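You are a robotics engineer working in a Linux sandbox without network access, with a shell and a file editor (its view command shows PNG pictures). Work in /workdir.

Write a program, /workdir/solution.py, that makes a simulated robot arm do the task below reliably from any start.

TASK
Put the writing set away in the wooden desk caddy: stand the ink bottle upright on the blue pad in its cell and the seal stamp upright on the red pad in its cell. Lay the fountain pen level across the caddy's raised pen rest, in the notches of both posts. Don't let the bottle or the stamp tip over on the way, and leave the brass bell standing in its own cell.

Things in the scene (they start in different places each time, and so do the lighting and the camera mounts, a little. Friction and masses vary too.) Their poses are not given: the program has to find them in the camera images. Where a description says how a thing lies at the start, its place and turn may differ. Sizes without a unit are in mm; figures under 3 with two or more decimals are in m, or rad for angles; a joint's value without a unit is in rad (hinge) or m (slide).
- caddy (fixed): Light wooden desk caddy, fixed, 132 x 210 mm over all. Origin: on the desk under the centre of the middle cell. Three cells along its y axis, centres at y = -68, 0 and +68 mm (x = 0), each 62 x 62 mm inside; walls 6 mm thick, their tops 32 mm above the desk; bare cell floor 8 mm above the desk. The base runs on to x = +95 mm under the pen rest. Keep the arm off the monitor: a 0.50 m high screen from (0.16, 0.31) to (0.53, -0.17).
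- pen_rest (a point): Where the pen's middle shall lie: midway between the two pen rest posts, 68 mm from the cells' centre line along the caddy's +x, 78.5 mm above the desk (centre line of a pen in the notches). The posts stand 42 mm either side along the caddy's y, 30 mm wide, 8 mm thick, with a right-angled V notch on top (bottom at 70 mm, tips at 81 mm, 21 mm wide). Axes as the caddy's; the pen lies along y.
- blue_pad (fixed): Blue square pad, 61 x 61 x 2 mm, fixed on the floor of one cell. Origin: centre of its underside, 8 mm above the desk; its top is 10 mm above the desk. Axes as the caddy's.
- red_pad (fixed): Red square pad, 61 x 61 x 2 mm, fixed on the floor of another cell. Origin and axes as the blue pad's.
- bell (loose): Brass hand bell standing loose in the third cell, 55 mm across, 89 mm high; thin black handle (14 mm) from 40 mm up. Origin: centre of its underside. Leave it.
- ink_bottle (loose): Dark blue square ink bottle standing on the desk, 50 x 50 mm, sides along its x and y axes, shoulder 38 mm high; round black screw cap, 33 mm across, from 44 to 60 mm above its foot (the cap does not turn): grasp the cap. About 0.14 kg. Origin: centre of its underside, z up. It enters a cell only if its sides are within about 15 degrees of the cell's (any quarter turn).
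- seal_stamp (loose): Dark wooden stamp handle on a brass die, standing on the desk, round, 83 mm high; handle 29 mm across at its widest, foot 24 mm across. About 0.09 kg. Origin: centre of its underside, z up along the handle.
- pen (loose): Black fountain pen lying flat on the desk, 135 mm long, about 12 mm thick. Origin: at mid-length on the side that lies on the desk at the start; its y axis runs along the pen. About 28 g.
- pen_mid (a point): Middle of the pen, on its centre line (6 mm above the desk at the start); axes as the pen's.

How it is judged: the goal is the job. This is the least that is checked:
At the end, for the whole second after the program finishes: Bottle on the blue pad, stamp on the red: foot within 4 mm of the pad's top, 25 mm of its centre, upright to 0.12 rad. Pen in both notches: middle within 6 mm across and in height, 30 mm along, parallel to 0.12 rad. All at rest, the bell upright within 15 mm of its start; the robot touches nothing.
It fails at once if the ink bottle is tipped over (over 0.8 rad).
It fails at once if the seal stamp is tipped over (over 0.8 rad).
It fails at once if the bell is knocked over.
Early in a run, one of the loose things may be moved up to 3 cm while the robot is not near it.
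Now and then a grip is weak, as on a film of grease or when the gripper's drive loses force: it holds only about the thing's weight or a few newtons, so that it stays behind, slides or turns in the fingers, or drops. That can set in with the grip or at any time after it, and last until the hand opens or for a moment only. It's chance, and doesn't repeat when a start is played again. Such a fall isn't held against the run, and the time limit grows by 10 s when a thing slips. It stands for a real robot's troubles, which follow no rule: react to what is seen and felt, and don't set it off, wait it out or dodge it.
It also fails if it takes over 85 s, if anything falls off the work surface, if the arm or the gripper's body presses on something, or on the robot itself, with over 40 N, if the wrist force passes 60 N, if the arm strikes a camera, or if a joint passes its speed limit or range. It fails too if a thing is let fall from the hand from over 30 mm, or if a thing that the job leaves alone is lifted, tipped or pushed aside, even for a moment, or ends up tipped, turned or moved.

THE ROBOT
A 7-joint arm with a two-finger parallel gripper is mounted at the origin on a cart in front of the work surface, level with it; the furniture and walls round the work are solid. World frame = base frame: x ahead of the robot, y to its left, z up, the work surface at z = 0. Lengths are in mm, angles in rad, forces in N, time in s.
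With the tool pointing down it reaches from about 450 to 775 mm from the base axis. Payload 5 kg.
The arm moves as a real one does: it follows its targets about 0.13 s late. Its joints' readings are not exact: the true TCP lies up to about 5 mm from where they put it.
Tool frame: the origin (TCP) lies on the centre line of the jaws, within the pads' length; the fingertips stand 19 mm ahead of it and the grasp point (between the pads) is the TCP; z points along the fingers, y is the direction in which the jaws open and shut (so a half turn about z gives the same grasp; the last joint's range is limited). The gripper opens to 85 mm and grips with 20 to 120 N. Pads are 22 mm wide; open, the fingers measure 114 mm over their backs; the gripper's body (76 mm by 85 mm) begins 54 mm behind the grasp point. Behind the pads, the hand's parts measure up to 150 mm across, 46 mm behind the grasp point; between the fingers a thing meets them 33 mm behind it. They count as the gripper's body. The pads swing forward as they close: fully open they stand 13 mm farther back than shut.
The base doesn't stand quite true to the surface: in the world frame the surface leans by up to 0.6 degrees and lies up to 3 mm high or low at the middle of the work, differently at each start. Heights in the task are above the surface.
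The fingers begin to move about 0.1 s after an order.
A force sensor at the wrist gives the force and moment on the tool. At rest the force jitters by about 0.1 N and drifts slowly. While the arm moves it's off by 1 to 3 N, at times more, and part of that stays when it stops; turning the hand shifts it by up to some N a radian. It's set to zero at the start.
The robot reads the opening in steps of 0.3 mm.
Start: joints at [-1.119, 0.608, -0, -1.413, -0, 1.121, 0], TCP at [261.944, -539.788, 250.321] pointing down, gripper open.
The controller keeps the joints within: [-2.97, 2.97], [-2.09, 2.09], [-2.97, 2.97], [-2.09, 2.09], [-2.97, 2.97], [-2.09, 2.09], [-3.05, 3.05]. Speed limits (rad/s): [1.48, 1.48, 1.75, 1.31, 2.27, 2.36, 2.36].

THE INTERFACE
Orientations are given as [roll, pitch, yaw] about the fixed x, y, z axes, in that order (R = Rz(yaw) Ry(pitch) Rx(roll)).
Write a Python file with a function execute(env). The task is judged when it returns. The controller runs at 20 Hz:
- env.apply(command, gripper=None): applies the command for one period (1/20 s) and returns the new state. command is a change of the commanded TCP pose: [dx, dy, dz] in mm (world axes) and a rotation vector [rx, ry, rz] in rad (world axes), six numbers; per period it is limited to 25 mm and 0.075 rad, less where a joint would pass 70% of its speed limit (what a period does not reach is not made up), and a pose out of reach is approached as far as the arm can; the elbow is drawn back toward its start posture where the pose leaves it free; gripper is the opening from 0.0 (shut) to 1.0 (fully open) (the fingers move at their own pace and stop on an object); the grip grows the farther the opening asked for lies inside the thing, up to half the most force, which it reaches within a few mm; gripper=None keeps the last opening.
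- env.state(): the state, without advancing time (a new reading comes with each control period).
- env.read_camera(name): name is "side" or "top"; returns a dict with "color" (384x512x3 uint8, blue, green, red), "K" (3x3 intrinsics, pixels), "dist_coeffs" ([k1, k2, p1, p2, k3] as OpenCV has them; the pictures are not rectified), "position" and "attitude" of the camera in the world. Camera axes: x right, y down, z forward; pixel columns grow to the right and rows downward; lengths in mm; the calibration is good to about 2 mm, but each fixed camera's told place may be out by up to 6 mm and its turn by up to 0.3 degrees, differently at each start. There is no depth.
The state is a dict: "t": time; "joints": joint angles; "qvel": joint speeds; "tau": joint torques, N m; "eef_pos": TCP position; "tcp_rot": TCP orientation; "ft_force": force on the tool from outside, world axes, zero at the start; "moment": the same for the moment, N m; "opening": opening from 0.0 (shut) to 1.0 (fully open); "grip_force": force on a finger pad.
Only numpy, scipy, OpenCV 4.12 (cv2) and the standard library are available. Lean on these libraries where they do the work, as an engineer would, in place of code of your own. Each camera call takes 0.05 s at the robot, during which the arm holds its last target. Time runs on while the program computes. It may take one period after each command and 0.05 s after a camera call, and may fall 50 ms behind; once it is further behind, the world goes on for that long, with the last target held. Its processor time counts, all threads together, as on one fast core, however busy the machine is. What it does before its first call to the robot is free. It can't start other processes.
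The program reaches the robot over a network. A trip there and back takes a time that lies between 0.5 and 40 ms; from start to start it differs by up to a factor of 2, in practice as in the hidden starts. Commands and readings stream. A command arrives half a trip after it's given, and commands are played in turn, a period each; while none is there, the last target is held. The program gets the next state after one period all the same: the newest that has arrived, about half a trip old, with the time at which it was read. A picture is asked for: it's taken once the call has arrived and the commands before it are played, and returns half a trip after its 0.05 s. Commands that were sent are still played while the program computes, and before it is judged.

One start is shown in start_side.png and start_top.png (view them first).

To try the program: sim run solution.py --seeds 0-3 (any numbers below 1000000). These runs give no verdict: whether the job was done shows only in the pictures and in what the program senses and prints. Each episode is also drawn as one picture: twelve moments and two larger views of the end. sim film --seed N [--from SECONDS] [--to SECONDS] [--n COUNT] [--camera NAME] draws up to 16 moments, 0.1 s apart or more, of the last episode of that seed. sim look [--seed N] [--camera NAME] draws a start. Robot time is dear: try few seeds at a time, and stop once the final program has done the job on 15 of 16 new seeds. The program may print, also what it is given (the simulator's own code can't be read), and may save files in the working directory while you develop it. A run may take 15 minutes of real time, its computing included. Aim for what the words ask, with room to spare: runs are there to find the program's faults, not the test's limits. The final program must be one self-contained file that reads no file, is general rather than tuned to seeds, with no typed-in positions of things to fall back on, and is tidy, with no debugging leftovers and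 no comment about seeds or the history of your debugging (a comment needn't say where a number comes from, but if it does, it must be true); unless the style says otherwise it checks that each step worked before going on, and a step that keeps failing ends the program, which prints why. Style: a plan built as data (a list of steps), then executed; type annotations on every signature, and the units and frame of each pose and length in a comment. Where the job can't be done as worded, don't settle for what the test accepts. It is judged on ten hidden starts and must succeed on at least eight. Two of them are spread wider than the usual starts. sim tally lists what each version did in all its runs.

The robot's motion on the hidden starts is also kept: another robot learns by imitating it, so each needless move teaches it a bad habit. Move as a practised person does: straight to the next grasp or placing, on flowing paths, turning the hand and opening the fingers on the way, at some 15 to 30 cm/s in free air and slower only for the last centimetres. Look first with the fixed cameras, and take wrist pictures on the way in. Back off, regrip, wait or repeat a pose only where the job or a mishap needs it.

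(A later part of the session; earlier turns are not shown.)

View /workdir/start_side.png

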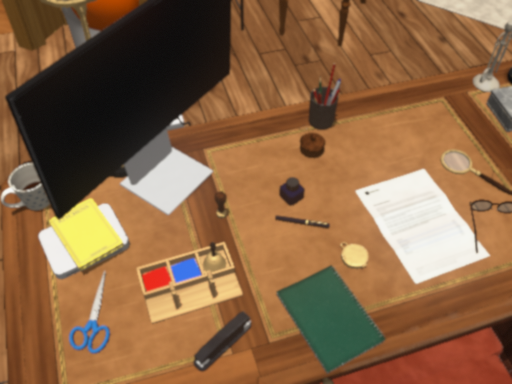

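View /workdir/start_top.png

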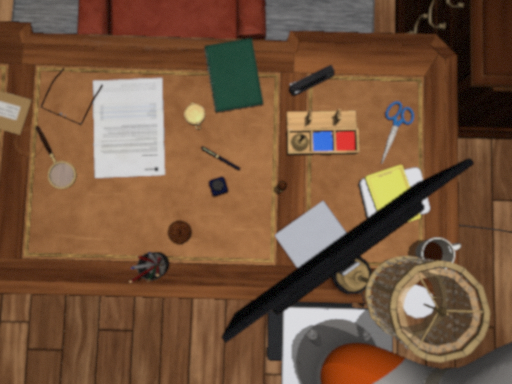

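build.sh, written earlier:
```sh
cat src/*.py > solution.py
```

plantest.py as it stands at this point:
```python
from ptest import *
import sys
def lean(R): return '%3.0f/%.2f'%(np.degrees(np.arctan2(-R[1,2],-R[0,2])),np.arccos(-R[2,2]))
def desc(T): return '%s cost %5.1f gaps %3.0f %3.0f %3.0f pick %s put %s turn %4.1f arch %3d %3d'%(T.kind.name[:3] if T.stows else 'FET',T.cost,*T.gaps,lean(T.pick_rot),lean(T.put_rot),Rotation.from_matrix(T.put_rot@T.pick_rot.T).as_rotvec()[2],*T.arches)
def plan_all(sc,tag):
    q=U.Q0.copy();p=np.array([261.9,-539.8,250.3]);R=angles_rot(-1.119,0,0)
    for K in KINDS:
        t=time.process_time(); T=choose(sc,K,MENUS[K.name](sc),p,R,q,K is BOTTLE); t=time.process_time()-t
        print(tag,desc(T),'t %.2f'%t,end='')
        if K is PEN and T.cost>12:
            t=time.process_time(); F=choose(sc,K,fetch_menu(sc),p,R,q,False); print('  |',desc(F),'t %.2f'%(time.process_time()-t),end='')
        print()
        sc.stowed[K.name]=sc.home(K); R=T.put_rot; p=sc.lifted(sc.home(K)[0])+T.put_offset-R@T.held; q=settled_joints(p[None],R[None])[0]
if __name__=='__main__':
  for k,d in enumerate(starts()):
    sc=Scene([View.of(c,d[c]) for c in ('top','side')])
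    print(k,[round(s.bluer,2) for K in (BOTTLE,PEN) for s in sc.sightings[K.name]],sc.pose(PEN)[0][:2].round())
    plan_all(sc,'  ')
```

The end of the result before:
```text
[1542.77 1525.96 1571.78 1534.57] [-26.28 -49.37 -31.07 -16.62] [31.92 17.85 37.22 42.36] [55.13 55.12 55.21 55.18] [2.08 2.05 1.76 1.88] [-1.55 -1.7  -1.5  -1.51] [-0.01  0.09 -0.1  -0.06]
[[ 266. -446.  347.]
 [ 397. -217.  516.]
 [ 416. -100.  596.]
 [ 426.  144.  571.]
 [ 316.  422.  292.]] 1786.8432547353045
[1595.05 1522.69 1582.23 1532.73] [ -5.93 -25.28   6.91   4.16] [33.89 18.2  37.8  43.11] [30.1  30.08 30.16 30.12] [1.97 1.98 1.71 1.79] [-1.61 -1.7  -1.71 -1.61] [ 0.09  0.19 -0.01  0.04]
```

```bash
cd /workdir; python3 - <<'E'
import re
s=open('src/g_plan.py').read()
s=re.sub(r"OVER_THE_LAMP = .*\n","OVER_THE_LAMP = np.array([[275.0, -420, 430], [370, -245, 570], [410, -80, 625], [410, 150, 595], [375, 310, 460]])\n",s)
open('src/g_plan.py','w').write(s)
s=open('plantest.py').read()
s=s.replace("arch %3d %3d","h %3d %3d %3d").replace("*T.arches","*T.heights")
a=s.index("def plan_all"); b=s.index("if __name__")
s=s[:a]+'''def play(sc,T,p,R,q):
    K=T.kind; pick=sc.lifted(sc.pose(K)[0])+T.pick_offset-T.pick_rot@T.held; put=sc.lifted(sc.home(K)[0])+T.put_offset-T.put_rot@T.held; sh=sc.calibration.monitor_shift()
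    a=try_out(reach_routes(p[None],R[None],pick[None],T.pick_rot[None],sc.balls(),T.opening,T.heights[:1],T.heights[1:2]),q[None],sh,sc.balls(K),40)
    b=try_out(carry_routes(pick[None],T.pick_rot[None],put[None],T.put_rot[None],sc.balls(K),K,T.held[None],T.heights[2:]),a.joints,sh,sc.balls(K),40)
    return put,T.put_rot,b.joints[0]
def plan_all(sc,tag):
    q=U.Q0.copy();p=np.array([261.9,-539.8,250.3]);R=hand_rot(-1.119,0,0)
    for K in KINDS:
        t=time.process_time(); T=Chooser(sc,MENUS[K.name](sc),p,R,q,K is BOTTLE).best(); t=time.process_time()-t
        print(tag,desc(T),'t %.2f'%t)
        if K is PEN and T.cost>16:
            for l in ((-.1,.6),(.7,1.1)):
              t=time.process_time(); F=Chooser(sc,fetch_menu(sc,l),p,R,q,False).best(); print('      |',desc(F),'t %.2f'%(time.process_time()-t))
        p,R,q=play(sc,T,p,R,q); sc.stowed[K.name]=sc.home(K)
if __name__=='__main__':
  for k,d in enumerate(starts()):
    sc=Scene([View.of(c,d[c]) for c in ('top','side')])
    plan_all(sc,'%2d'%k)
'''
open('plantest.py','w').write(s)
E
sh build.sh; OMP_NUM_THREADS=1 python3 plantest.py
```

```text
 0 ink cost  14.0 gaps  20  21   5 pick  66/0.44 put 113/0.44 turn  0.8 h  20  65  21 t 0.22
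 0 sea cost  18.2 gaps  21  24   2 pick 124/0.42 put 100/0.42 turn -0.4 h  46  18  18 t 0.18
 0 pen cost  18.2 gaps  15   7   4 pick 180/0.22 put 160/0.36 turn -2.6 h  35  54  40 t 0.20
      | FET cost   7.2 gaps  14  15  17 pick -133/0.21 put -123/0.21 turn  0.2 h  15  21  15 t 0.18
      | FET cost 238.4 gaps -11  12  11 pick 176/0.87 put 167/0.87 turn -0.2 h  23  13  25 t 0.17
 1 ink cost   9.5 gaps  14  15  11 pick 123/0.39 put  71/0.39 turn -0.9 h  21  63  18 t 0.21
 1 sea cost   5.6 gaps  26  19  23 pick -163/0.35 put  88/0.35 turn -1.9 h  41   0  15 t 0.18
 1 pen cost  12.6 gaps  19   6  28 pick -176/0.36 put 118/0.22 turn -0.3 h  32   8  15 t 0.18
 2 ink cost   8.1 gaps  18  32  13 pick -166/0.32 put 117/0.32 turn -1.3 h 235 112  15 t 0.20
 2 sea cost   3.9 gaps  21  26  15 pick 128/0.27 put 111/0.27 turn -0.3 h  27  13  16 t 0.16
 2 pen cost  11.7 gaps  26  11  10 pick 171/0.23 put 152/0.32 turn -2.2 h  16  68  37 t 0.18
 3 ink cost  10.9 gaps  14  15   8 pick  84/0.34 put 114/0.34 turn  0.5 h 126 110  15 t 0.22
 3 sea cost   9.1 gaps  26  19   9 pick -171/0.43 put 131/0.43 turn -1.0 h  39  12  19 t 0.19
 3 pen cost  16.1 gaps  18   9   4 pick -151/0.23 put 170/0.39 turn -2.7 h  85  97  59 t 0.20
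      | FET cost   6.4 gaps  11  13  15 pick -139/0.25 put -126/0.25 turn  0.2 h  17  17  27 t 0.16
      | FET cost 557.7 gaps -12 -19  -1 pick 137/0.78 put 145/0.78 turn  0.1 h  35 160 102 t 0.17
 4 ink cost  15.2 gaps  23  15   2 pick 156/0.27 put  81/0.27 turn -1.3 h  34 192  15 t 0.21
 4 sea cost   6.3 gaps  21  26  22 pick 151/0.36 put 136/0.36 turn -0.3 h  52   4  15 t 0.16
 4 pen cost  93.5 gaps  23  -5  -4 pick -135/0.24 put 150/0.50 turn -2.2 h  37  37 142 t 0.19
      | FET cost   7.3 gaps  12  12  13 pick -148/0.36 put 174/0.36 turn -0.7 h  15  48  15 t 0.19
      | FET cost  16.6 gaps  13  19  23 pick 170/0.95 put 162/0.95 turn -0.1 h  23 146  15 t 0.19
 5 ink cost  12.1 gaps  31  14   8 pick 149/0.48 put 133/0.48 turn -0.3 h 200 105  57 t 0.23
 5 sea cost  12.3 gaps  16  24   5 pick 114/0.51 put 122/0.51 turn  0.1 h  24  24  19 t 0.19
 5 pen cost   9.1 gaps   9  19   9 pick 117/0.24 put 157/0.42 turn -1.0 h  25  42  18 t 0.19
 6 ink cost  11.3 gaps  14  28   5 pick -124/0.30 put 125/0.30 turn -1.9 h 158 146  15 t 0.24
 6 sea cost   6.2 gaps  16  21  14 pick 144/0.39 put 128/0.39 turn -0.3 h  26   0  27 t 0.16
 6 pen cost  21.2 gaps  10   3   8 pick -164/0.35 put 150/0.31 turn -0.7 h  25   6  46 t 0.20
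      | FET cost  13.4 gaps  11   5  11 pick -161/0.29 put 174/0.29 turn -0.4 h  22  43  25 t 0.20
      | FET cost  19.7 gaps   5   9  25 pick 151/1.10 put 169/1.10 turn  0.3 h  15 160  25 t 0.18
 7 ink cost  11.9 gaps  21  14  19 pick  31/0.35 put 148/0.35 turn  2.0 h 161  60  15 t 0.23
 7 sea cost   4.8 gaps  26  26  17 pick -170/0.32 put 151/0.32 turn -0.7 h  20  18  25 t 0.19
 7 pen cost  17.9 gaps  26   6   4 pick -171/0.17 put 166/0.47 turn -2.2 h  57   0 140 t 0.19
      | FET cost   4.8 gaps  15  13  18 pick -167/0.21 put -159/0.21 turn  0.1 h  17   1  21 t 0.17
      | FET cost  34.6 gaps   2  15   7 pick 175/0.84 put 152/0.84 turn -0.4 h  45 114  16 t 0.19
 8 ink cost   6.9 gaps  24  21  18 pick 108/0.44 put 101/0.44 turn -0.1 h  15  71  18 t 0.23
 8 sea cost   2.5 gaps  23  27  25 pick 103/0.25 put  78/0.25 turn -0.4 h  17   6  15 t 0.16
 8 pen cost  10.7 gaps  18   6   9 pick -159/0.39 put 142/0.47 turn -1.8 h  15  25  47 t 0.19
 9 ink cost  79.0 gaps   9  -2  -9 pick 136/0.36 put 104/0.36 turn -0.6 h  19 220  84 t 0.21
 9 sea cost  13.2 gaps  15  25   8 pick 159/0.39 put 119/0.39 turn -0.7 h  49   8  15 t 0.19
 9 pen cost  12.2 gaps  10  18   4 pick -167/0.27 put 156/0.37 turn -1.9 h  25  16  44 t 0.18
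10 ink cost  11.0 gaps  20  23  10 pick  32/0.33 put  94/0.33 turn  1.1 h 162  60  40 t 0.23
10 sea cost   4.2 gaps  22  24  18 pick 155/0.25 put 122/0.25 turn -0.6 h  16  17  15 t 0.16
10 pen cost  14.4 gaps  16   5   4 pick -169/0.18 put 162/0.42 turn -2.4 h  51 105  26 t 0.21
11 ink cost  11.8 gaps  22  14  18 pick  16/0.35 put 137/0.35 turn  2.1 h 173  82  15 t 0.23
11 sea cost   5.8 gaps  18  20  12 pick 123/0.47 put 113/0.47 turn -0.2 h  15   4  15 t 0.17
11 pen cost   6.0 gaps  16  17  13 pick 129/0.19 put 155/0.32 turn -1.5 h  15  18  15 t 0.18
12 ink cost  11.9 gaps  35  23  16 pick  49/0.33 put 105/0.33 turn  1.0 h 153 114  16 t 0.23
12 sea cost   3.2 gaps  27  25  29 pick  88/0.13 put 114/0.13 turn  0.4 h  16   3  15 t 0.16
12 pen cost  13.6 gaps  29   4  17 pick -149/0.35 put 144/0.31 turn -1.1 h  15   9  24 t 0.18
13 ink cost   9.2 gaps  21  29   9 pick 178/0.45 put 137/0.45 turn -0.7 h 212  66  15 t 0.23
13 sea cost   3.6 gaps  22  26  12 pick 103/0.33 put 129/0.33 turn  0.5 h  15  24  18 t 0.16
13 pen cost  14.7 gaps  32   5   7 pick 164/0.26 put 173/0.46 turn -2.3 h  15  18  67 t 0.19
14 ink cost  10.4 gaps  27  15   8 pick 115/0.29 put  74/0.29 turn -0.7 h 128  60  15 t 0.21
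14 sea cost   4.7 gaps  22  22  21 pick  98/0.36 put  97/0.36 turn -0.0 h  20  11  20 t 0.16
14 pen cost 101.0 gaps  14  -7   9 pick -145/0.32 put 171/0.21 turn -3.0 h  82   0  18 t 0.19
      | FET cost  53.2 gaps   4  -2   6 pick -148/0.45 put -141/0.45 turn  0.1 h  26   2  28 t 0.18
      | FET cost  33.2 gaps   1   2  23 pick 154/0.91 put 145/0.91 turn -0.2 h  97 127  15 t 0.19
15 ink cost  11.4 gaps  34  16  11 pick  77/0.33 put 115/0.33 turn  0.7 h  89 100  15 t 0.22
15 sea cost   7.2 gaps  21  23  10 pick 112/0.52 put 109/0.52 turn -0.1 h  28   0  37 t 0.18
15 pen cost 135.7 gaps  14  -9   5 pick -116/0.36 put 152/0.45 turn  2.5 h  51  39  57 t 0.21
      | FET cost  35.2 gaps   9  -1  10 pick -139/0.47 put -179/0.47 turn -0.7 h  61  34  56 t 0.19
      | FET cost  17.5 gaps   5  13  23 pick 171/0.88 put 146/0.88 turn -0.4 h  39 125  15 t 0.18
16 ink cost  11.3 gaps  27  22  10 pick 119/0.41 put 111/0.41 turn -0.1 h  16  96  15 t 0.23
16 sea cost   4.7 gaps  26  30  18 pick  95/0.32 put 120/0.32 turn  0.4 h  34  13  18 t 0.17
16 pen cost   4.7 gaps  26  16  14 pick -167/0.24 put 155/0.39 turn -1.1 h  30  12  15 t 0.17
17 ink cost  11.0 gaps  16  23   6 pick -143/0.34 put 129/0.34 turn -1.5 h 210  61  29 t 0.23
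17 sea cost   6.9 gaps  18  23  15 pick  69/0.48 put 128/0.48 turn  1.0 h  26   0  24 t 0.18
17 pen cost  18.5 gaps  11   6   7 pick 160/0.40 put 147/0.40 turn -0.2 h  33   7  67 t 0.18
      | FET cost   6.8 gaps  15  12  15 pick -167/0.26 put 175/0.26 turn -0.3 h  19   4  27 t 0.16
      | FET cost  21.1 gaps   3   6  19 pick 146/1.08 put 171/1.08 turn  0.4 h  17 160  26 t 0.17
18 ink cost  10.0 gaps  29  19  27 pick  33/0.35 put 148/0.35 turn  2.0 h 140  72  16 t 0.22
18 sea cost   3.2 gaps  35  30  26 pick -171/0.32 put 130/0.32 turn -1.0 h  41   0  15 t 0.18
18 pen cost   4.0 gaps  28  16  17 pick -175/0.05 put 168/0.29 turn -1.7 h  20   1  21 t 0.17
19 ink cost   9.9 gaps  15  23  10 pick -167/0.36 put 119/0.36 turn -1.3 h 217  66  17 t 0.23
19 sea cost  12.0 gaps  19  22   6 pick 114/0.42 put 106/0.42 turn -0.2 h  94  86  15 t 0.20
19 pen cost  20.4 gaps  29   6   6 pick -172/0.27 put 177/0.22 turn -2.7 h 235  84  78 t 0.22
      | FET cost  11.7 gaps  18   7  18 pick -159/0.22 put -180/0.22 turn -0.4 h  22  55  16 t 0.20
      | FET cost 328.1 gaps -11  -7   2 pick 137/1.11 put 165/1.11 turn  0.5 h  24   0  36 t 0.19
20 ink cost   9.4 gaps  23  15  14 pick  67/0.35 put 122/0.35 turn  1.0 h 114 107  18 t 0.23
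20 sea cost  10.2 gaps  27  17   5 pick -178/0.40 put 106/0.40 turn -1.3 h  21  35  15 t 0.18
20 pen cost  56.2 gaps  13  -3  -1 pick -177/0.22 put 147/0.41 turn -1.7 h  15  53  17 t 0.20
      | FET cost  17.3 gaps   8   5  12 pick 166/0.28 put 164/0.28 turn -0.0 h  19  42  15 t 0.19
      | FET cost  50.9 gaps  -1   4   5 pick 143/1.10 put 171/1.10 turn  0.5 h  32  54  26 t 0.20
21 ink cost  22.5 gaps  13  15  -3 pick -171/0.41 put 120/0.41 turn -1.2 h  91 102  60 t 0.24
21 sea cost  12.2 gaps  16  23  10 pick  90/0.52 put 130/0.52 turn  0.7 h 102  27  15 t 0.21
21 pen cost   8.9 gaps  17  16   9 pick 157/0.30 put 153/0.42 turn -0.4 h  17  30  33 t 0.18
22 ink cost   7.4 gaps  18  19  12 pick  82/0.42 put 100/0.42 turn  0.3 h  18 131  16 t 0.23
22 sea cost   2.7 gaps  30  25  28 pick  75/0.36 put 117/0.36 turn  0.7 h  20  12  21 t 0.17
22 pen cost   6.2 gaps  27  12  19 pick 169/0.26 put 123/0.15 turn -0.2 h  15   5  19 t 0.18
```

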